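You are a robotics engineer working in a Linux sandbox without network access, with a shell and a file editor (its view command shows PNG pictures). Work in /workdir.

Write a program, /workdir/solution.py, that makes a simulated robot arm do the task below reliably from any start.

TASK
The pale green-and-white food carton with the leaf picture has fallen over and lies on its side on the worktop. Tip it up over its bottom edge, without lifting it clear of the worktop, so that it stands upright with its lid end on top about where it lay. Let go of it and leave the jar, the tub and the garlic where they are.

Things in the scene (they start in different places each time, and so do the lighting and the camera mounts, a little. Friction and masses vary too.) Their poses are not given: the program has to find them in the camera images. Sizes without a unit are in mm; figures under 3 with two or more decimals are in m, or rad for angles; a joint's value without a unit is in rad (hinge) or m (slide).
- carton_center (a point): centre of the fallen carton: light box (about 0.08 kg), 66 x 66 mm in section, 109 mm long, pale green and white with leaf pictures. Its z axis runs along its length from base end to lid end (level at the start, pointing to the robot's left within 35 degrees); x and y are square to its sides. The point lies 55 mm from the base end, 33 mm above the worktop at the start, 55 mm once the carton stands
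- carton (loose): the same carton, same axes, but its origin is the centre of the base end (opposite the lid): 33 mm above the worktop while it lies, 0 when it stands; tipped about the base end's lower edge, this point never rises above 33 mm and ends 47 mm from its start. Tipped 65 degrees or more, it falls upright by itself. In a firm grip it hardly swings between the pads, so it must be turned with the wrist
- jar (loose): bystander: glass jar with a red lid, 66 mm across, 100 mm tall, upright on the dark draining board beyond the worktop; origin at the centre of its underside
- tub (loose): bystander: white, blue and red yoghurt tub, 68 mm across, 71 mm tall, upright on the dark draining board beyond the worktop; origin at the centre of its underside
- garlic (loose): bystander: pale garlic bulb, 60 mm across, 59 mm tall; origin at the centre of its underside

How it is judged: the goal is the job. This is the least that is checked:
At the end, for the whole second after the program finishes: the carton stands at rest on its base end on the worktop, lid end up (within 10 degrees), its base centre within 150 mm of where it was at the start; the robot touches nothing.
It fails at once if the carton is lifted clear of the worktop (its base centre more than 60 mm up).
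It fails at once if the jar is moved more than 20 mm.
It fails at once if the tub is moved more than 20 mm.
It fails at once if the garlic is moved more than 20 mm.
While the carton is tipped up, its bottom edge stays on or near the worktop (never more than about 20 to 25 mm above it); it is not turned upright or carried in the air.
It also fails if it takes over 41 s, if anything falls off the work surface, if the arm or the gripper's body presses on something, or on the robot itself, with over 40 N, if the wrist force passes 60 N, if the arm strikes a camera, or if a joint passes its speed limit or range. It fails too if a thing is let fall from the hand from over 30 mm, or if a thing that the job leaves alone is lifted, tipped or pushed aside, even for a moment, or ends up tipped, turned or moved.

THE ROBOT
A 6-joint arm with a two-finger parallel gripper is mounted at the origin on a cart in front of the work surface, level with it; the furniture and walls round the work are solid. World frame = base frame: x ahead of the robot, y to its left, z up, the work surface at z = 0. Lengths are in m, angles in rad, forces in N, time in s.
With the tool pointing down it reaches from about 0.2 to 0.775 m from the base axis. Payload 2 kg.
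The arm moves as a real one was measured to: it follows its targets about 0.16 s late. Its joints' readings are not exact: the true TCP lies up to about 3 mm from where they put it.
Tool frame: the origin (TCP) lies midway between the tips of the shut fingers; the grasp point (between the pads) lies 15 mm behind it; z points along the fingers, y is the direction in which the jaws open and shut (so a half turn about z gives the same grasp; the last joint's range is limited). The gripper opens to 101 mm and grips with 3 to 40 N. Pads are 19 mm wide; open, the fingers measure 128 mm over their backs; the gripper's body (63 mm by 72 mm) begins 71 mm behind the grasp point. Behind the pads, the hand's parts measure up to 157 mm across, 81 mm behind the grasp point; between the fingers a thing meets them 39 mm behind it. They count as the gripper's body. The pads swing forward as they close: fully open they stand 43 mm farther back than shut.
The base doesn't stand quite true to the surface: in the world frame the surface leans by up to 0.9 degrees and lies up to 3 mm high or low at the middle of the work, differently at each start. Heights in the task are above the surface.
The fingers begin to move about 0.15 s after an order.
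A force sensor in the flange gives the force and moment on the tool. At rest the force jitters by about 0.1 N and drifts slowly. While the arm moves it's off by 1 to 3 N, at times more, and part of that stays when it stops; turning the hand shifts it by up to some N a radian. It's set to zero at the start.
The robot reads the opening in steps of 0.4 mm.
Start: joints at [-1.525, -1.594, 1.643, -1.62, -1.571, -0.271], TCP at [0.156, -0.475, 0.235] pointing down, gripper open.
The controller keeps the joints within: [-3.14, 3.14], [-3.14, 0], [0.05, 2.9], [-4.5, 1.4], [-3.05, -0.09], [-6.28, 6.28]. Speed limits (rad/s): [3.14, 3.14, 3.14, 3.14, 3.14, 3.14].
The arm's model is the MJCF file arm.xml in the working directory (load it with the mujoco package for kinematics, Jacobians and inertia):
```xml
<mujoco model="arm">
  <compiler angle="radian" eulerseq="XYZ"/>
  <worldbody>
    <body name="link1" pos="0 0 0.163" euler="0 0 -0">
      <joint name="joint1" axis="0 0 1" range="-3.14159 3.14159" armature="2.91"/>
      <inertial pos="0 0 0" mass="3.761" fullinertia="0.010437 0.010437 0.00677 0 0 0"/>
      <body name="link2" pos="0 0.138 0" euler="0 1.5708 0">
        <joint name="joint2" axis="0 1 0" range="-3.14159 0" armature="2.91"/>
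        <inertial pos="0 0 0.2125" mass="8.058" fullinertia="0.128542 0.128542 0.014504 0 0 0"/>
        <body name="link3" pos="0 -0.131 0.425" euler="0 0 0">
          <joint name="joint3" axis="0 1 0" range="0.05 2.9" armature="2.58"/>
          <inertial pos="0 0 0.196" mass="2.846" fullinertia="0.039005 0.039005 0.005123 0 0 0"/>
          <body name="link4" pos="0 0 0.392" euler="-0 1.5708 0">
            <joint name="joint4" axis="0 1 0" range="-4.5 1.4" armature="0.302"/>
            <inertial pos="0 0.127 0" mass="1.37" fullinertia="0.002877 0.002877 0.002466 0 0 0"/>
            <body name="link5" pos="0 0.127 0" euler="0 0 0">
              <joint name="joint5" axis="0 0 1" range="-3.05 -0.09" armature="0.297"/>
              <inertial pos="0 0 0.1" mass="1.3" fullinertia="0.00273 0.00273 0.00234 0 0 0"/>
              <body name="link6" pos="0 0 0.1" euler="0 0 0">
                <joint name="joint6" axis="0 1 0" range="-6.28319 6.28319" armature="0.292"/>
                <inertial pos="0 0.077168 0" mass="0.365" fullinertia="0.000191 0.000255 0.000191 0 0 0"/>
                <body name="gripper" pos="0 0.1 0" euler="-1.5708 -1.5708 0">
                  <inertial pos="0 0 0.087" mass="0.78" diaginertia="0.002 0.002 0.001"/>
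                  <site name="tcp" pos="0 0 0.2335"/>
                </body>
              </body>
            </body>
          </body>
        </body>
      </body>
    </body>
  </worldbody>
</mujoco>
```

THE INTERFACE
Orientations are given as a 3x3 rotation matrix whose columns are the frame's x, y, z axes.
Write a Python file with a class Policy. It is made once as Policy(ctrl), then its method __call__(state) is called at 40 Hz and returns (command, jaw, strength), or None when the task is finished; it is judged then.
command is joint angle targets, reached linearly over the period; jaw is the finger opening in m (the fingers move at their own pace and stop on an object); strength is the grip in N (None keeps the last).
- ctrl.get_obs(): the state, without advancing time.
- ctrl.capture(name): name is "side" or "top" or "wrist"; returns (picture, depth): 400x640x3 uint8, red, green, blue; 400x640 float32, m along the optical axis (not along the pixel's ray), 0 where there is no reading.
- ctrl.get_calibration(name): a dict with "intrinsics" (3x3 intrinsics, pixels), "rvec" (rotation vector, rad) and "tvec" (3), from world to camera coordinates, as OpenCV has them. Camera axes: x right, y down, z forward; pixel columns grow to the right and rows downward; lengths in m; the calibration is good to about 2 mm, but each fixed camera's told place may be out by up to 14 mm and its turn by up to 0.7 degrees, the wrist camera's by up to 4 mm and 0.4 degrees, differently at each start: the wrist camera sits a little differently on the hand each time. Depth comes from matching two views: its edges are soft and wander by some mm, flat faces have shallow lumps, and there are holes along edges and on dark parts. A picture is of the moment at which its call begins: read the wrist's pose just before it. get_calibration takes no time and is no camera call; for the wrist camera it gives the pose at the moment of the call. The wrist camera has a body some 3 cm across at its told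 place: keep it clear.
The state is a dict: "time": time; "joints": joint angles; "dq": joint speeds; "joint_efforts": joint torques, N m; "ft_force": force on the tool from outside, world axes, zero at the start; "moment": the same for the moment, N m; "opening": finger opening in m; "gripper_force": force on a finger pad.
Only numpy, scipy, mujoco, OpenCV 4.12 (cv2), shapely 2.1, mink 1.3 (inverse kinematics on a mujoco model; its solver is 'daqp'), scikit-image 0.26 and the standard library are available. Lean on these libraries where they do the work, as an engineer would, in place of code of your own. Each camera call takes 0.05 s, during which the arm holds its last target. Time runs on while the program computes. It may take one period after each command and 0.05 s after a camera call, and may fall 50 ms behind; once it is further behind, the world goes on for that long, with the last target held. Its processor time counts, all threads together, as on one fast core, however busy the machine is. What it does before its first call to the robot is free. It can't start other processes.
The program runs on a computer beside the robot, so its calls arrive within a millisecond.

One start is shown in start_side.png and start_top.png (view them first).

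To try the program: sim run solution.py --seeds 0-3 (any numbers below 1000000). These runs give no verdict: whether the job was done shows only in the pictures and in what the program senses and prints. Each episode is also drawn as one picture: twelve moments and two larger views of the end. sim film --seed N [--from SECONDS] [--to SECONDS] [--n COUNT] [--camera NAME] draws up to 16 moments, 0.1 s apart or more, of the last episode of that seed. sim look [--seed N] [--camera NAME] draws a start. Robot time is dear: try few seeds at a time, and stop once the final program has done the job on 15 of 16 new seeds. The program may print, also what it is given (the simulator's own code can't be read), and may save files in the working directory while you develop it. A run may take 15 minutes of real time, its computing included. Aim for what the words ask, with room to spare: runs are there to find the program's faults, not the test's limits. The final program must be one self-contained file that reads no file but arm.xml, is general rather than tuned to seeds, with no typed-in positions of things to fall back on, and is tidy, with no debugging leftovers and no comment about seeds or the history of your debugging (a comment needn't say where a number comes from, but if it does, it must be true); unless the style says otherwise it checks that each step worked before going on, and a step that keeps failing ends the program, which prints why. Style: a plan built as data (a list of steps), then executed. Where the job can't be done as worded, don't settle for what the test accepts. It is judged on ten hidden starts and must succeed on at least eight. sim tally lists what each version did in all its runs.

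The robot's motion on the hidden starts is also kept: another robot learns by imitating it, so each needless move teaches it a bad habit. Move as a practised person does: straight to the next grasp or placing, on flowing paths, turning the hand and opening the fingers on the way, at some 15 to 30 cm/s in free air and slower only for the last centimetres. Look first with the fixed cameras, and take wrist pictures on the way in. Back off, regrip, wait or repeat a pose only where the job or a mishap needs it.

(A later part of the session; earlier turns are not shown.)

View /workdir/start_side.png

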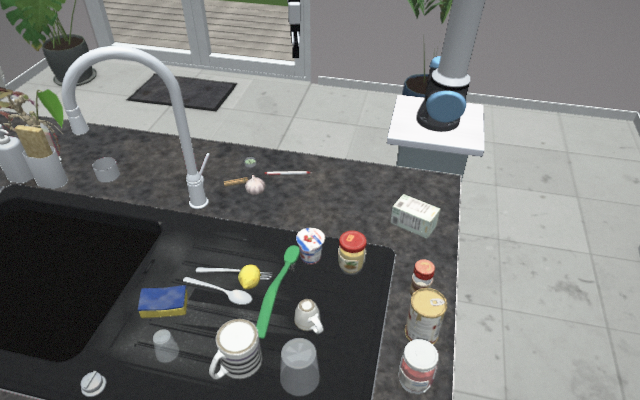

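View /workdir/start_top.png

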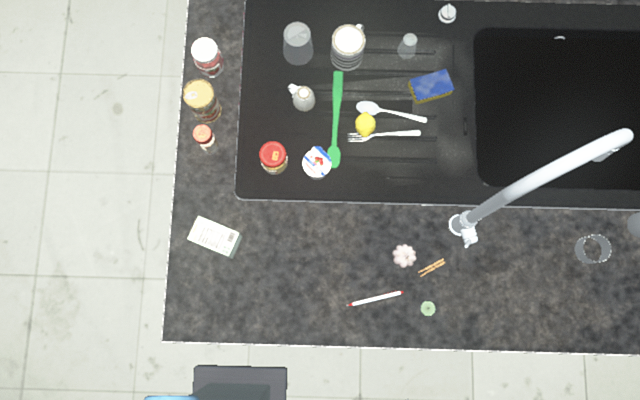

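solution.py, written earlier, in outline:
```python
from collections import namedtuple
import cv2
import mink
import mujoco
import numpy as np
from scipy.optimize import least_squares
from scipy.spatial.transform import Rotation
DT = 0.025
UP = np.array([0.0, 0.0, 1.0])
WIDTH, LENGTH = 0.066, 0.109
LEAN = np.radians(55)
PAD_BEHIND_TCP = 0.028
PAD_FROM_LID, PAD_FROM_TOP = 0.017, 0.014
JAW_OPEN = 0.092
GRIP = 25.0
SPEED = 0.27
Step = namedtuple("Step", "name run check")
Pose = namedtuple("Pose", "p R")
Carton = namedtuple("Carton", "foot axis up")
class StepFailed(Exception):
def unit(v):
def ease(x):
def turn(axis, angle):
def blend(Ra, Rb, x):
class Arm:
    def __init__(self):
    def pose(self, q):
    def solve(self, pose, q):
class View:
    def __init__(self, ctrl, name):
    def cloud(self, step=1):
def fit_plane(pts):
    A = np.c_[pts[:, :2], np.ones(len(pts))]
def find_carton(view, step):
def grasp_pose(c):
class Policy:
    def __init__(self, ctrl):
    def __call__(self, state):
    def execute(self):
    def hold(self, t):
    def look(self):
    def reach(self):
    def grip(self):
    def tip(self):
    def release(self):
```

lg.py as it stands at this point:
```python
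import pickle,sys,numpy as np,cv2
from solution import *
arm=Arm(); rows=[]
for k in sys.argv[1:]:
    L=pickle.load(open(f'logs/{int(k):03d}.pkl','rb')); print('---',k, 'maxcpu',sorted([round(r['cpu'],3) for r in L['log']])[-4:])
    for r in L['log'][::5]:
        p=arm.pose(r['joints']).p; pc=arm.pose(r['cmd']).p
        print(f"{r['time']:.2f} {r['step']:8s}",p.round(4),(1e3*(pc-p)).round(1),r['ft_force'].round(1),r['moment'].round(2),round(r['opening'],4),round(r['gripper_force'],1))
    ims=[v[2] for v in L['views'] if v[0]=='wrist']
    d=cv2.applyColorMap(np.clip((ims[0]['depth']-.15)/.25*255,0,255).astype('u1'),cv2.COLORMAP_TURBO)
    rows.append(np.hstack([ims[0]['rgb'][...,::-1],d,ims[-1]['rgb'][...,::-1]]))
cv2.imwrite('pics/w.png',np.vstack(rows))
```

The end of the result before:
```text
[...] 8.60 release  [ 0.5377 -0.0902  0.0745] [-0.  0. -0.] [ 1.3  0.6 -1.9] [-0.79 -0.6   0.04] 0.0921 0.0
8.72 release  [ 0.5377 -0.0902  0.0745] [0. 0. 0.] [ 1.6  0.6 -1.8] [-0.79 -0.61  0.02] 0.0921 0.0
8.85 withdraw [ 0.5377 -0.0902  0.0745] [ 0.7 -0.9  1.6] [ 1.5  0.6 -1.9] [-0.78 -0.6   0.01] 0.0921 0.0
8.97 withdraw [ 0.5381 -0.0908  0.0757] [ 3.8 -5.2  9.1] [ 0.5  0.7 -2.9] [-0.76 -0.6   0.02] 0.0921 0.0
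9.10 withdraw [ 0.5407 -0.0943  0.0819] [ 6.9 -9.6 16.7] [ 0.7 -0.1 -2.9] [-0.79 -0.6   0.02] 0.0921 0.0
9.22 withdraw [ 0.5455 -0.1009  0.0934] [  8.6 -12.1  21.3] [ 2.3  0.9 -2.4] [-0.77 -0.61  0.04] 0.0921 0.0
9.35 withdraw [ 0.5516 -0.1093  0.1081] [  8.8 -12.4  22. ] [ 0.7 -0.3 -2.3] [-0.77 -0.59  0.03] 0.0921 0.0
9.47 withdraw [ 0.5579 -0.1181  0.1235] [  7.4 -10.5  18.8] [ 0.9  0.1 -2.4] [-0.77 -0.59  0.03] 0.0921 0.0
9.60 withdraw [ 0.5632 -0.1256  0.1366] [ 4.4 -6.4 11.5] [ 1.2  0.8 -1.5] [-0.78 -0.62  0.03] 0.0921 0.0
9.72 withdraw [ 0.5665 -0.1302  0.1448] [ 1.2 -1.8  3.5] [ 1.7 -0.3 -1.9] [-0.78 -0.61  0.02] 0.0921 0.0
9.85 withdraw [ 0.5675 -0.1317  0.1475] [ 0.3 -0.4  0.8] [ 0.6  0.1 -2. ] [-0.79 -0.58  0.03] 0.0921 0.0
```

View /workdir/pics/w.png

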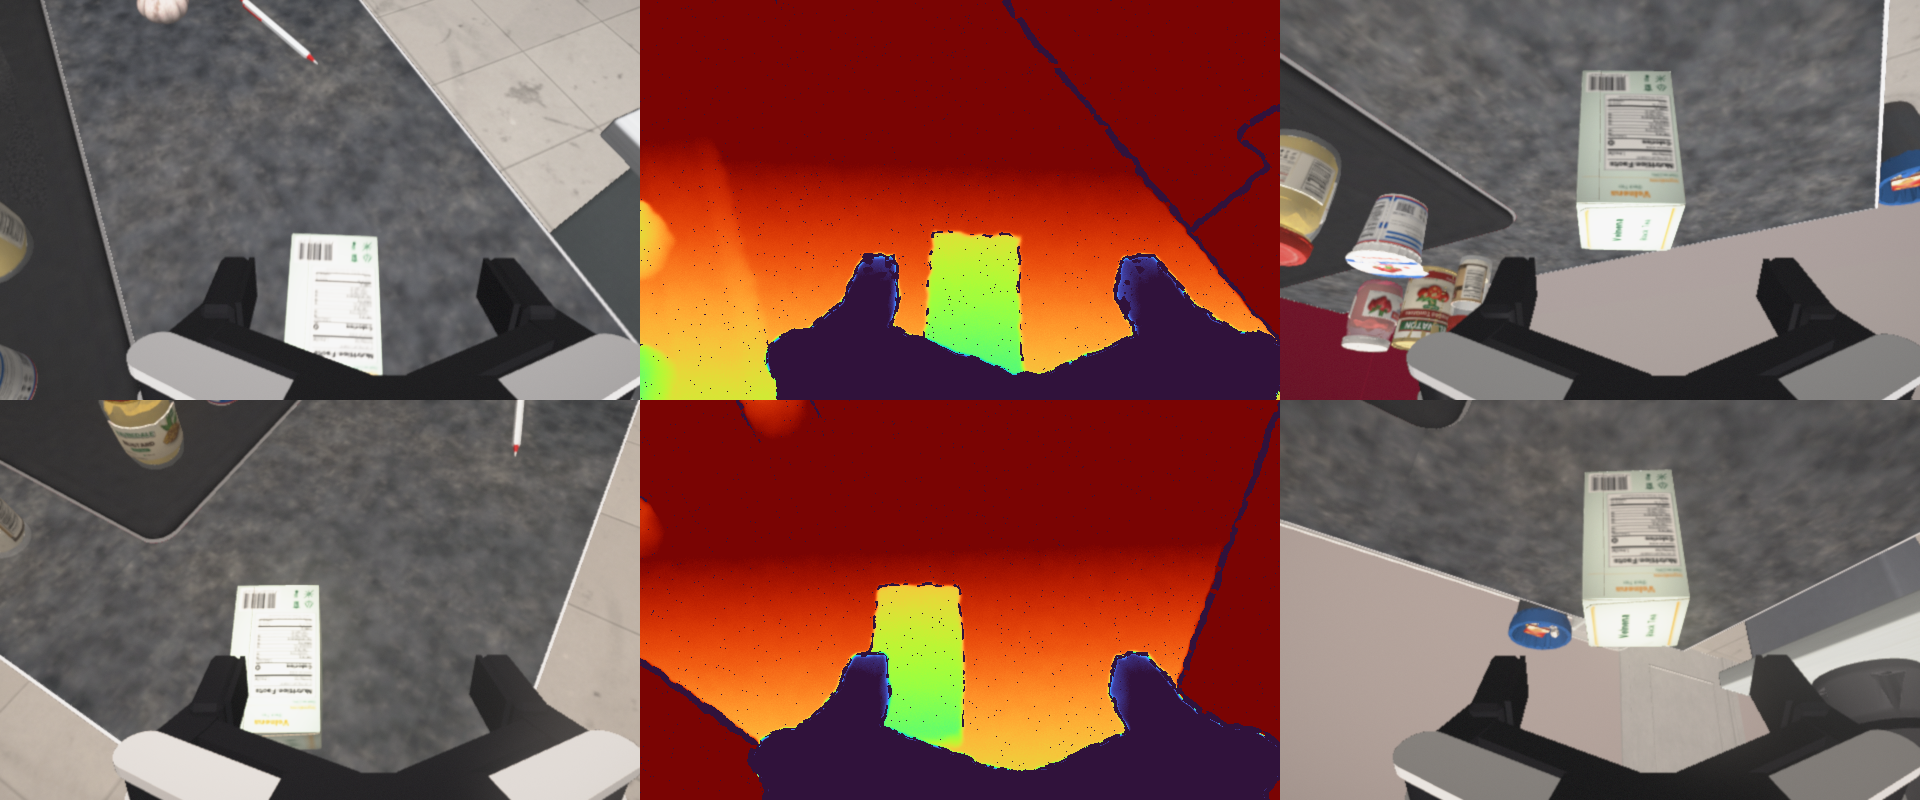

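```bash
cd /workdir; cat > solution.py <<'E'
"""Tip a fallen carton upright over its bottom edge.

The hand leans out beyond the carton's lid end, grips the two sides near the lid, and
rolls a quarter turn about the base end's lower edge while the force sensor keeps that
edge lightly on the worktop.
"""
from collections import namedtuple

import cv2
import mink
import mujoco
import numpy as np
from scipy.optimize import least_squares
from scipy.spatial.transform import Rotation

DT = 0.025
UP = np.array([0.0, 0.0, 1.0])
WIDTH, LENGTH = 0.066, 0.109

# Grasp
LEAN = np.radians(55)       # hand's angle from the vertical at the grasp
PAD_BEHIND_TCP = 0.028      # pad centre, with the jaws at the carton's width
PAD_FROM_LID = 0.017
PAD_FROM_TOP = 0.014
JAW_OPEN = 0.092
JAW_SHUT = 0.050
JAW_RELEASE = 0.086
GRIP = 20.0

# Motion
SPEED = 0.27
ACCELERATION = 0.6
BRAKING = 0.2
PICTURE_AT = (0.10, 0.07, 0.05)   # path left at the wrist picture, and at its fallbacks
CORRECTION_TIME = 0.5
TIP_TIME = 2.8
WITHDRAWAL = 0.08

# Contact
PRESS = 2.5                 # force of the carton's edge on the worktop while tipping
PRESS_GAIN = 0.001          # m/s per N of force error
MAX_SINK = 0.012            # how far the pivot may be lowered in search of the worktop
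BUMP = 15.0                 # force that ends a reach
JAM = 30.0                  # force that ends the tipping

ATTEMPTS = 2

Step = namedtuple("Step", "name run check")
Pose = namedtuple("Pose", "p R")
Carton = namedtuple("Carton", "foot axis")   # middle of the pivot edge; direction base -> lid


class StepFailed(Exception):
    pass


def require(condition, reason):
    if not condition:
        raise StepFailed(reason)


# ---------------------------------------------------------------- geometry

def ease(x):
    x = np.clip(x, 0.0, 1.0)
    return x * x * (3 - 2 * x)


def ticks(duration):
    """Fractions of a duration, one per control period, ending at 1."""
    n = max(round(duration / DT), 1)
    return np.arange(1, n + 1) / n


def turn(rotvec):
    return Rotation.from_rotvec(rotvec).as_matrix()


def blend(Ra, Rb, x):
    return turn(x * Rotation.from_matrix(Rb @ Ra.T).as_rotvec()) @ Ra


def heading(yaw):
    return np.array([np.cos(yaw), np.sin(yaw), 0.0])


def grasp_pose(carton):
    """Hand astride the lid end, leaning outwards, with the wrist camera on its upper side."""
    z = -np.sin(LEAN) * carton.axis - np.cos(LEAN) * UP
    y = np.cross(UP, carton.axis)
    pad = carton.foot + (LENGTH - PAD_FROM_LID) * carton.axis + (WIDTH - PAD_FROM_TOP) * UP
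    return Pose(pad + PAD_BEHIND_TCP * z, np.column_stack([np.cross(y, z), y, z]))


class Curve:
    """Cubic Bezier curve, addressed by arc length."""

    def __init__(self, a, b, c, d):
        u = np.linspace(0, 1, 200)[:, None]
        self.points = (1 - u) ** 3 * a + 3 * u * (1 - u) * ((1 - u) * b + u * c) + u ** 3 * d
        self.arc = np.r_[0, np.cumsum(np.linalg.norm(np.diff(self.points, axis=0), axis=1))]
        self.length = self.arc[-1]

    def at(self, s):
        return np.array([np.interp(s, self.arc, x) for x in self.points.T])

    def travel(self):
        """Arc length at each control period: speed up, cruise, brake gently."""
        s = v = 0.0
        while s < self.length:
            v = min(v + ACCELERATION * DT, SPEED, np.sqrt(2 * BRAKING * (self.length - s)))
            s = min(s + v * DT, self.length)
            yield s


class Arm:
    def __init__(self):
        self.model = mujoco.MjModel.from_xml_path("arm.xml")
        self.data = mujoco.MjData(self.model)
        self.config = mink.Configuration(self.model)
        self.task = mink.FrameTask("tcp", "site", position_cost=1.0, orientation_cost=0.3)
        self.limits = [mink.ConfigurationLimit(self.model)]

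    def pose(self, q):
        self.data.qpos[:] = q
        mujoco.mj_kinematics(self.model, self.data)
        site = self.data.site("tcp")
        return Pose(site.xpos.copy(), site.xmat.reshape(3, 3).copy())

    def solve(self, pose, q):
        self.config.update(q)
        self.task.set_target(mink.SE3.from_rotation_and_translation(mink.SO3.from_matrix(pose.R), pose.p))
        for _ in range(3):
            v = mink.solve_ik(self.config, [self.task], DT, "daqp", damping=1e-6, limits=self.limits)
            self.config.integrate_inplace(v, DT)
        return self.config.q.copy()


# ---------------------------------------------------------------- vision

class View:
    """One picture as world points, using every `stride`-th pixel."""

    def __init__(self, ctrl, name, stride):
        cal = ctrl.get_calibration(name)
        rgb, depth = ctrl.capture(name)
        K, R = cal["intrinsics"], turn(np.ravel(cal["rvec"]))
        v, u = np.mgrid[:depth.shape[0]:stride, :depth.shape[1]:stride]
        depth = depth[::stride, ::stride]
        self.eye = -R.T @ np.ravel(cal["tvec"])
        self.rays = np.dstack([(u - K[0, 2]) / K[0, 0], (v - K[1, 2]) / K[1, 1], np.ones(u.shape)]) @ R
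        self.points = self.eye + self.rays * depth[..., None]
        self.valid = depth > 0
        self.brightness = rgb[::stride, ::stride, 1]

    def near(self, centre, radius):
        offset = self.points[..., :2] - centre[:2]
        return self.valid & (np.hypot(offset[..., 0], offset[..., 1]) < radius)

    def worktop(self, region):
        """Fit the worktop within a region; returns its z as a function of points, or None."""
        pts = self.points[region & (np.abs(self.points[..., 2]) < 0.035)][::3]
        if len(pts) < 200:
            return None
        A = np.c_[pts[:, :2], np.ones(len(pts))]
        c = np.array([0.0, 0.0, np.median(pts[:, 2])])
        for band in (0.012, 0.006, 0.004, 0.003):
            inliers = np.abs(A @ c - pts[:, 2]) < band
            c = np.linalg.lstsq(A[inliers], pts[inliers, 2], rcond=None)[0]
        return lambda p: p[..., :2] @ c[:2] + c[2]


def find_carton(view):
    """The bright blob within reach that best matches the lying carton's size, or None."""
    region = view.near(np.zeros(3), 0.8) & ~view.near(np.zeros(3), 0.2)
    level = view.worktop(region)
    if level is None:
        return None
    height = view.points[..., 2] - level(view.points)
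    count, labels, stats, _ = cv2.connectedComponentsWithStats((region & (height > 0.04)).astype(np.uint8))
    best, least_miss = None, 0.035
    for i in range(1, count):
        if stats[i, cv2.CC_STAT_AREA] < 150:
            continue
        blob = labels == i
        centre, size, degrees = cv2.minAreaRect(view.points[blob][:, :2].astype(np.float32))
        miss = abs(max(size) - LENGTH) + abs(min(size) - WIDTH) + abs(np.percentile(height[blob], 75) - WIDTH)
        if miss < least_miss and np.median(view.brightness[blob]) > np.median(view.brightness[region]):
            # The lid end points to the robot's left.
            axis = heading(np.radians(degrees + (90 if size[0] < size[1] else 0)) % np.pi)
            foot = np.r_[centre, 0.0] - axis * LENGTH / 2
            best, least_miss = Carton(foot + level(foot) * UP, axis), miss
    return best


def refine_carton(view, guess):
    """Fit the base edge and long edges of the top face in a wrist picture, or return None.

    The lid end is left out of the fit because the hand may hide it.
    """
    centre = guess.foot + guess.axis * LENGTH / 2
    level = view.worktop(view.near(centre, 0.16))
    if level is None:
        return None
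    height = view.points[..., 2] - level(view.points)
    top = view.near(centre, 0.11) & (np.abs(height - WIDTH) < 0.018)
    top = cv2.morphologyEx(top.astype(np.uint8), cv2.MORPH_CLOSE, np.ones((3, 3), np.uint8))
    contours = cv2.findContours(top, cv2.RETR_EXTERNAL, cv2.CHAIN_APPROX_NONE)[0]
    if not contours:
        return None
    u, v = max(contours, key=cv2.contourArea)[:, 0].T
    hand = cv2.dilate((view.valid & (height > WIDTH + 0.025)).astype(np.uint8), np.ones((11, 11), np.uint8))
    rays = view.rays[v, u][hand[v, u] == 0]
    outline = view.eye + rays * ((level(centre) + WIDTH - view.eye[2]) / rays[:, 2:])
    outline = outline[(outline - guess.foot) @ guess.axis < 0.75 * LENGTH]
    if len(outline) < 50:
        return None

    def outside(x):
        """Signed distances of the outline beyond the base edge and beyond the nearer long edge."""
        axis, offset = heading(x[2]), outline - np.r_[x[:2], 0.0]
        return -offset @ axis, np.abs(offset @ np.cross(UP, axis)) - WIDTH / 2

    side = np.cross(UP, guess.axis)
    along, across = (outline - guess.foot) @ guess.axis, (outline - guess.foot) @ side
    first = guess.foot + np.percentile(along, 5) * guess.axis + np.percentile(across, [5, 95]).mean() * side
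    fit = least_squares(lambda x: np.maximum(*outside(x)), np.r_[first[:2], np.arctan2(*guess.axis[1::-1])],
                        loss="soft_l1", f_scale=0.002, x_scale=[1, 1, 20], max_nfev=12)
    foot = np.r_[fit.x[:2], level(fit.x)]
    on_base, on_sides = (np.count_nonzero(np.abs(d) < 0.004) for d in outside(fit.x))
    if np.median(np.abs(fit.fun)) > 0.003 or min(on_base, on_sides) < 20 or np.linalg.norm(foot - guess.foot) > 0.05:
        return None
    return Carton(foot, heading(fit.x[2]))


def stands_upright(view, carton):
    """Whether a level, lid-sized face is seen one carton length above where the base should be."""
    base = carton.foot - carton.axis * WIDTH / 2
    lid = view.points[view.near(base, 0.06) & (np.abs(view.points[..., 2] - base[2] - LENGTH) < 0.012)]
    return len(lid) > 100 and min(cv2.minAreaRect(lid[:, :2].astype(np.float32))[1]) > 0.7 * WIDTH


# ---------------------------------------------------------------- the job

class Policy:
    """Runs the plan. A step's `run` yields one tool pose per period; its `check` follows."""

    def __init__(self, ctrl):
        self.arm = Arm()
        self.ctrl = ctrl
        self.state = ctrl.get_obs()
        self.q = np.array(self.state["joints"])
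        self.home = self.target = self.arm.pose(self.q)
        self.jaw = JAW_OPEN
        self.carton = None
        self.first_seen = None
        self.free_force = 0.0     # vertical force reading at the grasp pose, before gripping
        self.contact = 0.0        # smoothed force of the worktop on the carton
        self.plan = [
            Step("look", self.look, self.check_found),
            Step("reach", self.reach, self.check_arrived),
            Step("grip", self.grip, self.check_held),
            Step("tip", self.tip, self.check_seated),
            Step("release", self.release, self.check_open),
            Step("withdraw", self.withdraw, self.check_upright),
        ]
        self.runner = self.execute()

    def __call__(self, state):
        self.state = state
        pose = next(self.runner, None)
        if pose is None:
            return None
        self.target = pose
        self.q = self.arm.solve(pose, self.q)
        return self.q, self.jaw, GRIP

    def execute(self):
        for attempt in range(1, ATTEMPTS + 1):
            try:
                for self.step in self.plan:
                    yield from self.step.run()
                    self.step.check()
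                print("The carton stands upright.")
                return
            except StepFailed as failure:
                print(f"Attempt {attempt}: step '{self.step.name}' failed: {failure}.")
            yield from self.clear_away()
        print("Giving up.")

    # Steps

    def look(self):
        self.carton = (find_carton(View(self.ctrl, "top", stride=1))
                       or find_carton(View(self.ctrl, "side", stride=1)))
        yield self.target

    def reach(self):
        """Swing over and down astride the carton, correcting the goal from a wrist picture on the way."""
        start = self.target
        rough = goal = grasp_pose(self.carton)
        curve = Curve(start.p, start.p + 0.5 * (rough.p - start.p) * [1, 1, 0],
                      rough.p + 0.2 * UP + 0.03 * self.carton.axis, rough.p)
        pictures, refined, since = list(PICTURE_AT), None, 0.0
        unloaded = self.state["ft_force"]
        for s in curve.travel():
            require(np.linalg.norm(self.state["ft_force"] - unloaded) < BUMP, "the hand bumped into something")
            if refined is not None:
                since += DT
            elif curve.length - s < pictures[0]:
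                pictures.pop(0)
                refined = refine_carton(View(self.ctrl, "wrist", stride=2), self.carton)
                require(refined or pictures, "the wrist camera could not make out the carton")
                self.carton = refined or self.carton
                goal = grasp_pose(self.carton)
            w = ease(since / CORRECTION_TIME)
            yield Pose(curve.at(s) + w * (goal.p - rough.p),
                       blend(start.R, blend(rough.R, goal.R, w), ease(s / (curve.length - 0.05))))

    def grip(self):
        self.jaw = JAW_SHUT
        unloaded, squeezed = [], 0.0
        for _ in ticks(1.5):
            yield self.target
            if self.state["opening"] > JAW_OPEN - 0.01:
                unloaded.append(self.state["ft_force"][2])
            squeezed = squeezed + DT if self.state["gripper_force"] > GRIP / 2 else 0.0
            if squeezed > 0.09:
                break
        self.free_force = np.mean(unloaded[-6:]) if unloaded else 0.0

    def tip(self):
        """Roll a quarter turn about the pivot edge, trimming its height to keep a light contact."""
        grasp, foot = self.target, self.carton.foot
        hinge = np.cross(self.carton.axis, UP)
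        rise, self.contact = 0.0, PRESS
        for tick in range(1, round((TIP_TIME + 2.0) / DT)):
            self.check_held()
            time = tick * DT
            angle = ease(time / TIP_TIME) * np.pi / 2
            # The sensor's offset is zero with the hand vertical and grows with its lean.
            force = self.state["ft_force"][2] - self.free_force * (1 - angle / LEAN)
            require(force < JAM, "the carton jammed against the worktop")
            self.contact += 0.3 * (force - self.contact)
            rise = max(rise + PRESS_GAIN * (self.contact - PRESS) * DT, -MAX_SINK)
            R = turn(hinge * angle)
            yield Pose(foot + R @ (grasp.p - foot) + rise * UP, R @ grasp.R)
            if time > TIP_TIME + 0.1 and self.seated():
                break

    def release(self):
        self.jaw = JAW_RELEASE
        for _ in ticks(1.5):
            yield self.target
            if self.jaws_clear():
                break

    def withdraw(self):
        start = self.target
        for x in ticks(0.75):
            yield Pose(start.p - start.R[:, 2] * WITHDRAWAL * ease(x), start.R)
        for _ in ticks(0.15):
            yield self.target

    def clear_away(self):
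        """After a failure: let go, back off and return to the start, out of the fixed cameras' way."""
        if np.linalg.norm(self.target.p - self.home.p) < 0.01:
            return
        yield from self.release()
        start, home = self.target, self.home
        curve = Curve(start.p, start.p - 0.1 * start.R[:, 2] + 0.2 * UP,
                      home.p + 0.4 * (start.p - home.p) * [1, 1, 0], home.p)
        for s in curve.travel():
            if s > WITHDRAWAL:
                self.jaw = JAW_OPEN
            yield Pose(curve.at(s), blend(start.R, home.R, ease((s - 0.04) / (curve.length - 0.04))))

    # Checks

    def seated(self):
        return self.contact > 0.4 * PRESS

    def jaws_clear(self):
        return self.state["opening"] > WIDTH + 0.010

    def check_found(self):
        require(self.carton is not None, "no lying carton is in view")
        self.first_seen = self.first_seen or self.carton
        require(np.linalg.norm(self.carton.foot - self.first_seen.foot) < 0.06
                and self.carton.axis @ self.first_seen.axis > 0.8,
                "the carton has moved too far to tell which end is the lid")

    def check_arrived(self):
        miss = np.linalg.norm(self.arm.pose(self.state["joints"]).p - grasp_pose(self.carton).p)
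        require(miss < 0.015, "the hand did not get to the carton")

    def check_held(self):
        require(abs(self.state["opening"] - WIDTH) < 0.007 and self.state["gripper_force"] > GRIP / 4,
                "the carton is not between the pads")

    def check_seated(self):
        require(self.seated(), "the carton's base did not meet the worktop")

    def check_open(self):
        require(self.jaws_clear(), "the jaws did not open")

    def check_upright(self):
        require(stands_upright(View(self.ctrl, "wrist", stride=2), self.carton),
                "the carton is not seen standing")
E
cat > devtail.py <<'E'

import pickle, os, time
class _C:
    def __init__(s,c): s.c=c; s.views=[]
    def get_obs(s): return s.c.get_obs()
    def get_calibration(s,n): s.cal=s.c.get_calibration(n); return s.cal
    def capture(s,n):
        r=s.c.capture(n); s.views.append((n,s.cal,r)); return r
_P=Policy
class Policy(_P):
    def __init__(s,ctrl):
        s.log=[]; super().__init__(_C(ctrl))
    def __call__(s,st):
        t0=time.process_time()
        r=super().__call__(st)
        s.log.append(dict(st,step=s.step.name,cmd=s.q.copy(),cpu=time.process_time()-t0,jaw=s.jaw,contact=s.contact,carton=tuple(s.carton) if s.carton else None))
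        if r is None:
            k=f'{time.time():.3f}'[5:]
            pickle.dump(dict(log=s.log,views=s.ctrl.views),open(f'logs/{k}.pkl','wb')); print('log',k)
        return r
E
cat > off.py <<'E'
import pickle,time,glob,numpy as np
from solution import *
class F:
    def __init__(s,cal,r): s.cal,s.r=cal,r
    def get_calibration(s,n): return s.cal
    def capture(s,n): return s.r
def mk(v,st): return View(F(dict(intrinsics=v['K'],rvec=cv2.Rodrigues(v['R'])[0],tvec=v['t']),(v['rgb'],v['depth'])),'',st)
sh=lambda c: None if c is None else (c.foot.round(4),np.degrees(np.arctan2(c.axis[1],c.axis[0])).round(1))
for f in sorted(glob.glob('data/*')):
    d=pickle.load(open(f,'rb')); print([sh(find_carton(View(F(d[n][1],d[n][0]),n,1))) for n in('top','side')])
for k in (0,1):
    V=pickle.load(open(f'logs/00{k}.pkl','rb'))['views']
    c=find_carton(mk(V[0][2],1)); t=time.time(); r=refine_carton(mk(V[1][2],2),c); print(sh(c),sh(r),time.time()-t, stands_upright(mk(V[2][2],2),r),stands_upright(mk(V[1][2],2),r))
# kinematic sweep
class K:
    def get_obs(s): return dict(joints=np.array([-1.525,-1.594,1.643,-1.62,-1.571,-0.271]),ft_force=np.zeros(3))
import solution
solution.View=lambda *a,**k:None; solution.refine_carton=lambda v,g:g
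for x in(.43,.6):
  for y in(-.13,.03):
    for yaw in(53,90,127):
        P=Policy(K()); a=heading(np.radians(yaw)); P.carton=Carton(np.array([x,y,0])-a*.055,a); out=[]
        for g in (P.reach,P.tip):
            P.runner=g(); Q=[];e=0
            while True:
                r=P(dict(ft_force=np.array([0,0,2.5]),opening=.066,gripper_force=20))
                if r is None:break
                Q.append(r[0]); e=max(e,np.linalg.norm(P.arm.pose(r[0]).p-P.target.p))
            Q=np.array(Q); out+=[(abs(np.diff(Q,axis=0)).max(0)/DT).round(1),Q[-1].round(2),round(e,4)]
        print(x,y,yaw,*out)
E
python3 off.py
```

```text
[(array([ 0.4739, -0.1617,  0.0012]), np.float64(94.6)), (array([ 0.6795, -0.1652,  0.002 ]), np.float64(4.0))]
[(array([ 5.016e-01, -4.330e-02, -2.000e-04]), np.float64(122.0)), None]
[(array([ 0.5026, -0.1371,  0.0021]), np.float64(62.8)), None]
[(array([ 0.5261, -0.1448,  0.008 ]), np.float64(53.9)), (array([ 6.851e-01, -1.695e-01,  5.000e-04]), np.float64(13.4))]
[(array([ 0.5176, -0.0713,  0.0032]), np.float64(72.4)), None]
[(array([ 0.5425, -0.1059, -0.0132]), np.float64(62.2)), None]
[(array([ 0.5362, -0.0829, -0.0013]), np.float64(75.7)), (array([ 0.6806, -0.1901,  0.0079]), np.float64(20.8))]
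(array([ 0.5116, -0.1401,  0.0022]), np.float64(69.3)) (array([ 4.939e-01, -1.410e-01, -1.000e-04]), np.float64(59.5)) 0.02845478057861328 True False
(array([ 5.018e-01, -4.350e-02, -2.000e-04]), np.float64(122.0)) (array([ 0.5122, -0.0602,  0.0048]), np.float64(119.8)) 0.019739389419555664 True False
0.43 -0.13 53 [1.4 0.9 0.6 0.9 1.  2.2] [-0.06 -1.05  1.72 -1.57 -2.32  2.43] 0.0 [0.8 0.5 0.3 0.5 0.8 0.8] [-1.25 -1.58  2.14 -1.76 -1.08  0.87] 0.0
0.43 -0.13 90 [1.5 0.9 0.7 0.7 1.2 1.6] [ 0.05 -1.26  2.27 -2.51 -2.53  1.66] 0.0 [0.7 0.4 0.4 0.7 0.9 0.6] [-0.99 -1.23  1.68 -1.49 -1.25  0.49] 0.0
0.43 -0.13 127 [1.5 1.4 0.8 1.8 1.1 0.8] [-0.14 -1.13  2.73 -3.96 -2.19  0.52] 0.0 [0.4 0.9 0.9 1.6 0.5 0.2] [-0.73 -1.    1.32 -1.29 -1.46  0.16] 0.0
0.43 0.03 53 [1.4 0.9 0.7 0.8 0.8 2.1] [ 0.2  -0.96  1.53 -1.32 -2.14  2.67] 0.0 [0.9 0.7 0.6 0.6 0.8 0.9] [-1.07 -1.91  2.43 -1.81 -1.02  1.07] 0.0
0.43 0.03 90 [1.6 0.9 0.6 0.5 1.  1.7] [ 0.38 -1.19  2.   -1.89 -2.43  2.18] 0.0 [0.8 0.5 0.2 0.5 0.9 0.8] [-0.8  -1.45  1.98 -1.63 -1.16  0.67] 0.0
0.43 0.03 127 [1.9 1.1 0.6 0.9 1.2 1.3] [ 0.41 -1.27  2.53 -3.15 -2.49  1.18] 0.0 [0.7 0.6 0.6 0.9 0.8 0.5] [-0.53 -1.15  1.56 -1.4  -1.35  0.33] 0.0
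0.6 -0.13 53 [1.1 0.9 1.  0.9 0.8 1.7] [-0.04 -0.7   1.08 -1.27 -2.31  2.44] 0.0 [0.6 0.5 0.5 0.6 0.8 0.6] [-0.93 -1.3   1.87 -1.94 -0.99  1.22] 0.0
0.6 -0.13 90 [1.1 0.7 0.4 0.6 0.9 1.1] [ 0.04 -0.98  1.79 -2.33 -2.53  1.64] 0.0 [0.5 0.3 0.4 0.6 0.8 0.5] [-0.79 -0.94  1.24 -1.42 -1.15  0.68] 0.0
0.6 -0.13 127 [1.  0.9 0.5 1.2 0.7 0.6] [-0.08 -1.04  2.27 -3.57 -2.23  0.57] 0.0 [0.3 0.6 1.  1.3 0.6 0.2] [-0.59 -0.55  0.52 -0.96 -1.38  0.28] 0.0
0.6 0.03 53 [1.1 0.9 1.1 0.9 0.7 1.6] [ 0.16 -0.58  0.84 -1.02 -2.17  2.64] 0.0 [0.6 0.6 0.7 0.8 0.8 0.6] [-0.71 -1.47  2.13 -2.18 -0.96  1.49] 0.0
0.6 0.03 90 [1.2 0.7 0.6 0.5 0.8 1.2] [ 0.29 -0.92  1.56 -1.83 -2.47  2.05] 0.0 [0.6 0.3 0.2 0.4 0.8 0.6] [-0.61 -1.11  1.55 -1.63 -1.08  0.87] 0.0
0.6 0.03 127 [1.2 0.8 0.5 0.8 0.8 0.8] [ 0.27 -1.04  2.14 -3.15 -2.44  0.97] 0.0 [0.5 0.5 0.8 1.  0.7 0.4] [-0.42 -0.75  0.9  -1.17 -1.29  0.43] 0.0
```

```bash
cd /workdir; cat > clr.py <<'E'
import numpy as np, mujoco, re, solution
from solution import *
x=open('arm.xml').read()
G={'joint1':['size=".06 .06" pos="0 0 -.04"'],
'joint2':['pos="0 -.04 0" quat="1 1 0 0" size=".06 .06"','size=".05 .2" pos="0 0 .2"'],
'joint3':['pos="0 .08 0" quat="1 1 0 0" size=".055 .06"','size=".038 .19" pos="0 0 .2"'],
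'joint4':['pos="0 .05 0" quat="1 1 0 0" size=".04 .07"'],
'joint5':['size=".04 .06" pos="0 0 .04"','pos="0 .02 .1" quat="1 1 0 0" size=".04 .04"']}
for j,gs in G.items(): x=re.sub(f'(<joint name="{j}"[^>]*>)',lambda m:m[1]+''.join(f'<geom name="{j}_{i}" type="capsule" {g}/>' for i,g in enumerate(gs)),x)
x=x.replace('<site name="tcp"','<geom name="joint7_b" type="capsule" size=".042 .05" pos="0 0 .06"/><geom name="joint7_cam" type="sphere" size=".025" pos=".093 -.0185 .06"/><site name="tcp"')
x=x.replace('<worldbody>','<worldbody><geom name="joint0_tab" type="plane" size="1 1 1"/>')
m=mujoco.MjModel.from_xml_string(x); d=mujoco.MjData(m); N=[m.geom(i).name for i in range(m.ngeom)]
pairs=[(i,j) for i in range(m.ngeom) for j in range(i) if int(N[i][5])-int(N[j][5])>=2 and int(N[i][5])>=4 and not(N[j][5]in'345' and N[i][5]=='5') and not(N[j][5]in'45')]
class K:
    def get_obs(s): return dict(joints=np.array([-1.525,-1.594,1.643,-1.62,-1.571,-0.271]),ft_force=np.zeros(3))
solution.View=lambda *a,**k:None; solution.refine_carton=lambda v,g:g
for lean in (55,50):
 solution.LEAN=np.radians(lean)
 for X,y,yaw in[(.43,-.13,127),(.46,-.13,127),(.46,.02,127),(.43,-.13,53),(.43,.02,53),(.6,.02,53),(.6,-.13,127)]:
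    P=Policy(K()); a=heading(np.radians(yaw)); P.carton=Carton(np.array([X,y,0])-a*.055,a); best=(9,)
    for g in (P.reach,P.tip):
        P.runner=g()
        while (r:=P(dict(ft_force=np.array([0,0,2.5]),opening=.066,gripper_force=20))):
            d.qpos[:]=r[0]; mujoco.mj_kinematics(m,d)
            best=min(best,*[(round(mujoco.mj_geomDistance(m,d,i,j,1,None),3),N[i],N[j],g.__name__) for i,j in pairs])
    print(lean,X,y,yaw,best,'cam at end',d.geom('joint7_cam').xpos.round(3))
E
python3 clr.py
cat > t2.py <<'E'
exec(open('off.py').read().split('sh=')[0])
Vs=[View(F(d['top'][1],d['top'][0]),'',1) for d in [pickle.load(open(f,'rb')) for f in sorted(glob.glob('data/*'))]]+[mk(pickle.load(open(f'logs/00{k}.pkl','rb'))['views'][0][2],1) for k in(0,1)]
for v in Vs:
    c=find_carton(v); ce=c.foot+c.axis*.055; lv=v.worktop(v.near(ce,.16)); h=v.points[...,2]-lv(v.points); out=[]
    for th in(.04,.05):
        m=v.near(ce,.09)&(h>th); p=v.points[m][:,:2]; r=cv2.minAreaRect(p.astype('f4')); e=np.linalg.eigh(np.cov(p.T))[1][:,1]
        out+=[round((r[2]+90*(r[1][0]<r[1][1]))%180,1),round(np.degrees(np.arctan2(e[1],e[0]))%180,1),np.round(r[1],3)]
    m=cv2.dilate(m.astype('u1'),np.ones((7,7)))>0; m&=v.brightness>.8*np.median(v.brightness[m]); ra=v.rays[m]; p=v.eye+ra*((lv(ce)+.066-v.eye[2])/ra[:,2:]); r=cv2.minAreaRect(p[:,:2].astype('f4'))
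    print(*out,'| colour',round((r[2]+90*(r[1][0]<r[1][1]))%180,1),np.round(r[1],3))
E
python3 t2.py
```

```text
55 0.43 -0.13 127 (0.052, 'joint5_0', 'joint2_0', 'reach') cam at end [ 0.605 -0.332  0.158]
55 0.46 -0.13 127 (0.065, 'joint7_b', 'joint0_tab', 'reach') cam at end [ 0.635 -0.332  0.158]
55 0.46 0.02 127 (0.049, 'joint7_b', 'joint3_1', 'reach') cam at end [ 0.635 -0.182  0.158]
55 0.43 -0.13 53 (0.024, 'joint7_cam', 'joint3_1', 'reach') cam at end [ 0.284 -0.354  0.158]
55 0.43 0.02 53 (0.035, 'joint7_cam', 'joint3_1', 'reach') cam at end [ 0.284 -0.204  0.158]
55 0.6 0.02 53 (0.031, 'joint7_cam', 'joint3_1', 'reach') cam at end [ 0.454 -0.204  0.158]
55 0.6 -0.13 127 (0.065, 'joint7_b', 'joint0_tab', 'reach') cam at end [ 0.775 -0.332  0.158]
50 0.43 -0.13 127 (0.056, 'joint5_0', 'joint2_0', 'reach') cam at end [ 0.608 -0.336  0.144]
50 0.46 -0.13 127 (0.071, 'joint7_b', 'joint0_tab', 'reach') cam at end [ 0.638 -0.336  0.144]
50 0.46 0.02 127 (0.055, 'joint7_b', 'joint3_1', 'reach') cam at end [ 0.638 -0.186  0.144]
50 0.43 -0.13 53 (0.031, 'joint7_cam', 'joint3_1', 'reach') cam at end [ 0.281 -0.358  0.144]
50 0.43 0.02 53 (0.04, 'joint7_cam', 'joint3_1', 'reach') cam at end [ 0.281 -0.208  0.144]
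50 0.6 0.02 53 (0.038, 'joint7_cam', 'joint3_1', 'reach') cam at end [ 0.451 -0.208  0.144]
50 0.6 -0.13 127 (0.071, 'joint7_b', 'joint0_tab', 'reach') cam at end [ 0.778 -0.336  0.144]
94.6 96.0 [0.067 0.113] 96.1 96.8 [0.064 0.109] | colour 96.0 [0.064 0.111]
121.8 120.9 [0.067 0.116] 122.1 121.3 [0.061 0.112] | colour 121.0 [0.064 0.112]
62.8 62.5 [0.12  0.066] 67.5 62.3 [0.112 0.064] | colour 61.8 [0.112 0.064]
53.9 60.0 [0.114 0.067] 53.2 60.4 [0.104 0.062] | colour 56.5 [0.112 0.064]
70.5 76.6 [0.113 0.067] 71.2 76.5 [0.111 0.062] | colour 71.7 [0.111 0.064]
62.2 62.4 [0.12  0.065] 61.5 62.2 [0.113 0.062] | colour 60.9 [0.111 0.064]
75.7 73.5 [0.118 0.067] 74.9 73.4 [0.115 0.061] | colour 74.9 [0.111 0.064]
69.3 62.1 [0.118 0.068] 66.1 62.2 [0.113 0.065] | colour 61.8 [0.112 0.064]
119.6 122.0 [0.067 0.117] 121.7 121.4 [0.063 0.111] | colour 121.0 [0.064 0.112]
```

```bash
cd /workdir; python3 - <<'E'
s=open('solution.py').read()
a=s.index('    best, least_miss = None, 0.035'); b=s.index('def refine_carton')
s=s[:a]+'''    best, least_miss = None, 0.025
    for i in range(1, count):
        if stats[i, cv2.CC_STAT_AREA] < 150:
            continue
        blob = labels == i
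        size = cv2.minAreaRect(view.points[blob][:, :2].astype(np.float32))[1]
        miss = abs(max(size) - LENGTH) + abs(min(size) - WIDTH) + abs(np.percentile(height[blob], 75) - WIDTH)
        if miss < least_miss and np.median(view.brightness[blob]) > np.median(view.brightness[region]):
            best, least_miss = blob, miss
    if best is None:
        return None

    # The top face's outline is sharper in colour than in depth.
    face = grow(best, 3) & (view.brightness > 0.8 * np.median(view.brightness[best]))
    floor = level(view.points[best]).mean()
    centre, size, degrees = cv2.minAreaRect(view.onto(face, floor + WIDTH)[:, :2].astype(np.float32))
    axis = heading(np.radians(degrees + (90 if size[0] < size[1] else 0)) % np.pi)   # lid to the robot's left
    return Carton(np.r_[centre, floor] - axis * LENGTH / 2, axis)


'''+s[b:]
s=s.replace('''    def worktop(self''','''    def onto(self, pixels, z):
        """Where the rays of some pixels meet the level plane at z."""
        rays = self.rays[pixels]
        return self.eye + rays * ((z - self.eye[2]) / rays[:, 2:])

    def worktop(self''')
s=s.replace('''def find_carton''','''def grow(mask, pixels):
    return cv2.dilate(mask.astype(np.uint8), np.ones((2 * pixels + 1,) * 2, np.uint8)) > 0


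def find_carton''')
a=s.index('    hand = cv2.dilate'); b=s.index('    outline = outline[(')
s=s[:a]+'''    clear_of_hand = ~grow(view.valid & (height > WIDTH + 0.025), 5)[v, u]
    outline = view.onto((v[clear_of_hand], u[clear_of_hand]), level(centre) + WIDTH)
'''+s[b:]
s=s.replace('''(find_carton(View(self.ctrl, "top", stride=1))
                       or find_carton(View(self.ctrl, "side", stride=1)))''','find_carton(View(self.ctrl, "top", stride=1))')
s=s.replace('np.radians(55) ','np.radians(52) ')
open('solution.py','w').write(s)
E
sed -i "s/('top','side')\])/('top',)])/" off.py; python3 off.py | head -9
mkdir -p old; mv logs/* old/
cat > lg.py <<'E'
import pickle,sys,numpy as np,cv2,glob
from solution import *
arm=Arm(); rows=[]; n=int(sys.argv[1])
for f in sorted(glob.glob('logs/*'))[-n:]:
    L=pickle.load(open(f,'rb')); G=L['log']; cs=[r['carton'] for r in G if r['carton']]
    yaw=lambda c:np.degrees(np.arctan2(c[1][1],c[1][0])).round(1)
    print('---',f,'T',round(G[-1]['time'],2),'foot',cs[-1][0].round(3),yaw(cs[-1]),'corr',((cs[-1][0]-cs[0][0])*1e3).round(),(yaw(cs[-1])-yaw(cs[0])).round(1),'pics',len(L['views']),'cpu',sorted([round(r['cpu'],3) for r in G])[-3:])
    T=[r for r in G if r['step']=='tip']
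    if not T: continue
    c=Carton(*T[0]['carton']); g=grasp_pose(c); loc=g.R.T@(c.foot-g.p)
    z=lambda r:(lambda p:(p.p+p.R@loc-c.foot)[2]*1e3)(arm.pose(r['joints']))
    after=[r for r in G if r['step']=='withdraw'][:4]
    print(' F   ',*[f"{r['contact']:4.1f}" for r in T[::7]+T[-1:]],'| dF at release',round(np.mean([r['ft_force'][2] for r in T[-3:]])-np.mean([r['ft_force'][2] for r in after]),1) if after else '', 'n',len(T),'open',round(T[0]['opening'],4),round(T[-1]['opening'],4))
    print(' rise',*[f"{z(r):4.1f}" for r in T[::7]+T[-1:]])
    ims=[v[2][0] for v in L['views'] if v[0]=='wrist']
    rows.append(cv2.resize(np.hstack([ims[0],ims[-1]])[...,::-1],None,fx=.5,fy=.5,interpolation=cv2.INTER_AREA))
if len(rows)%2: rows.append(rows[0]*0)
cv2.imwrite('pics/w.png',np.vstack([np.hstack(rows[i:i+2]) for i in range(0,len(rows),2)]))
E
cat solution.py devtail.py > dev.py; sim run dev.py --seeds 0-3; python3 lg.py 4
```

```text
[(array([ 0.476 , -0.1632,  0.0008]), np.float64(96.0))]
[(array([ 5.021e-01, -5.020e-02,  4.000e-04]), np.float64(121.0))]
[(array([ 0.5017, -0.1403,  0.003 ]), np.float64(61.8))]
[(array([ 0.5289, -0.1481,  0.0085]), np.float64(56.5))]
[(array([ 0.5177, -0.0758,  0.004 ]), np.float64(71.7))]
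[(array([ 0.5392, -0.1115, -0.0134]), np.float64(60.9))]
[(array([ 0.5354, -0.0853, -0.0006]), np.float64(74.9))]
(array([ 0.5017, -0.1403,  0.0031]), np.float64(61.8)) (array([ 4.942e-01, -1.413e-01, -1.000e-04]), np.float64(59.8)) 0.014969825744628906 True False
(array([ 5.021e-01, -5.020e-02,  3.000e-04]), np.float64(121.0)) (array([ 0.5122, -0.0602,  0.0048]), np.float64(119.8)) 0.018958330154418945 True False
seed 0: ran (9.27 s)
  peaks (forces smoothed over 0.04 s; joint_speed as a share of its limit): {'wrist_N': 7.91, 'joint_speed': 0.53}
  printed:
    The carton stands upright.
    log 15011.116
seed 1: ran (9.32 s)
  peaks (forces smoothed over 0.04 s; joint_speed as a share of its limit): {'wrist_N': 8.09, 'joint_speed': 0.47}
  printed:
    The carton stands upright.
    log 15012.470
seed 2: ran (9.22 s)
  peaks (forces smoothed over 0.04 s; joint_speed as a share of its limit): {'wrist_N': 10.86, 'joint_speed': 0.53}
  printed:
    The carton stands upright.
    log 15012.991
seed 3: ran (9.05 s)
  peaks (forces smoothed over 0.04 s; joint_speed as a share of its limit): {'wrist_N': 8.39, 'joint_speed': 0.43}
  printed:
    The carton stands upright.
    log 15011.603
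seed 0 drawn, picture: /workdir/pics/film_14_0.png
seed 1 drawn, picture: /workdir/pics/film_14_1.png
seed 2 drawn, picture: /workdir/pics/film_14_2.png
seed 3 drawn, picture: /workdir/pics/film_14_3.png
4 run
--- logs/15011.116.pkl T 7.92 foot [ 0.526 -0.145  0.006] 56.6 corr [-3.  3. -2.] 0.1 pics 3 cpu [0.014, 0.032, 0.08]
 F     2.3  1.0  1.6  2.7  3.9  5.3  6.2  6.0  6.3  6.4  6.5  4.3  2.5  1.2  1.0  1.4  2.7  3.2 | dF at release 3.5 n 116 open 0.0649 0.0649
 rise  0.2 -0.0 -0.2 -0.3 -0.2 -0.0  0.3  0.7  1.1  1.6  2.1  2.7  3.1  3.3  3.3  3.3  3.3  3.3
--- logs/15011.603.pkl T 7.7 foot [ 0.481 -0.149 -0.002] 96.1 corr [ 5. 14. -2.] 0.1 pics 3 cpu [0.018, 0.026, 0.075]
 F     2.6  1.2  0.9  1.6  2.9  5.5  6.9  6.1  5.6  4.8  4.4  3.6  3.5  1.2  1.6  3.0  3.9  4.1 | dF at release 4.5 n 116 open 0.0649 0.0649
 rise  0.3  0.0 -0.2 -0.4 -0.6 -0.6 -0.5  0.0  0.6  1.1  1.6  2.1  2.4  2.6  2.7  2.7  2.8  2.9
--- logs/15012.470.pkl T 7.97 foot [ 0.511 -0.061  0.005] 118.8 corr [  9. -11.   5.] -2.2 pics 3 cpu [0.018, 0.019, 0.084]
 F     2.7  1.3  1.1  3.1  4.5  5.3  6.2  7.6  7.5  5.3  5.6  6.9  6.3  3.5  1.1  2.4  4.2  4.0 | dF at release 5.3 n 116 open 0.0649 0.0649
 rise  0.3  0.0 -0.1 -0.3 -0.4 -0.3 -0.0  0.5  1.2  2.0  2.8  3.6  4.4  5.0  5.4  5.5  5.5  5.6
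--- logs/15012.991.pkl T 7.88 foot [ 0.494 -0.142 -0.   ] 60.6 corr [-8. -1. -3.] -1.2 pics 3 cpu [0.014, 0.021, 0.078]
 F     2.7  1.7  0.7  1.3  3.7  5.4  6.2  7.7  9.3  8.2  5.6  4.2  4.1  3.4  1.6  1.6  2.6  3.4 | dF at release 3.5 n 116 open 0.0649 0.0649
 rise  0.3  0.1 -0.1 -0.3 -0.4 -0.4 -0.1  0.4  1.1  1.9  2.6  3.3  3.7  4.1  4.4  4.6  4.7  4.7
```

```bash
cd /workdir; sim film --seed 2 --from 3.5 --to 8 --n 16 --camera side; sim film --seed 2 --from 3.0 --to 8 --n 16 --camera wrist
```

View /workdir/pics/film_14_3.png

```text
picture: /workdir/pics/part_0_2.png
picture: /workdir/pics/part_1_2.png
```

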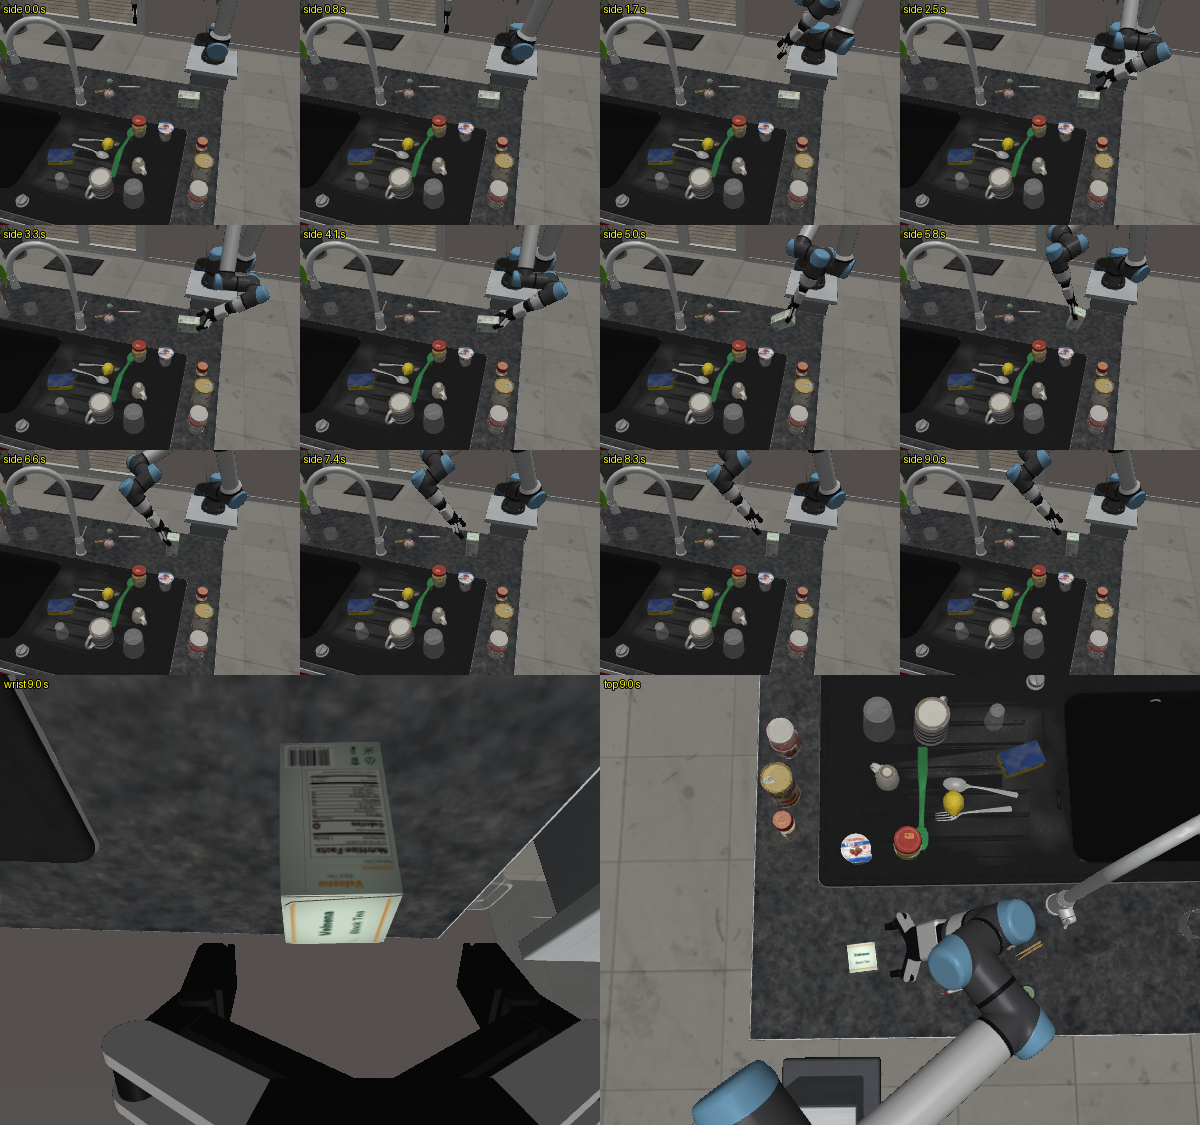

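View /workdir/pics/part_1_2.png

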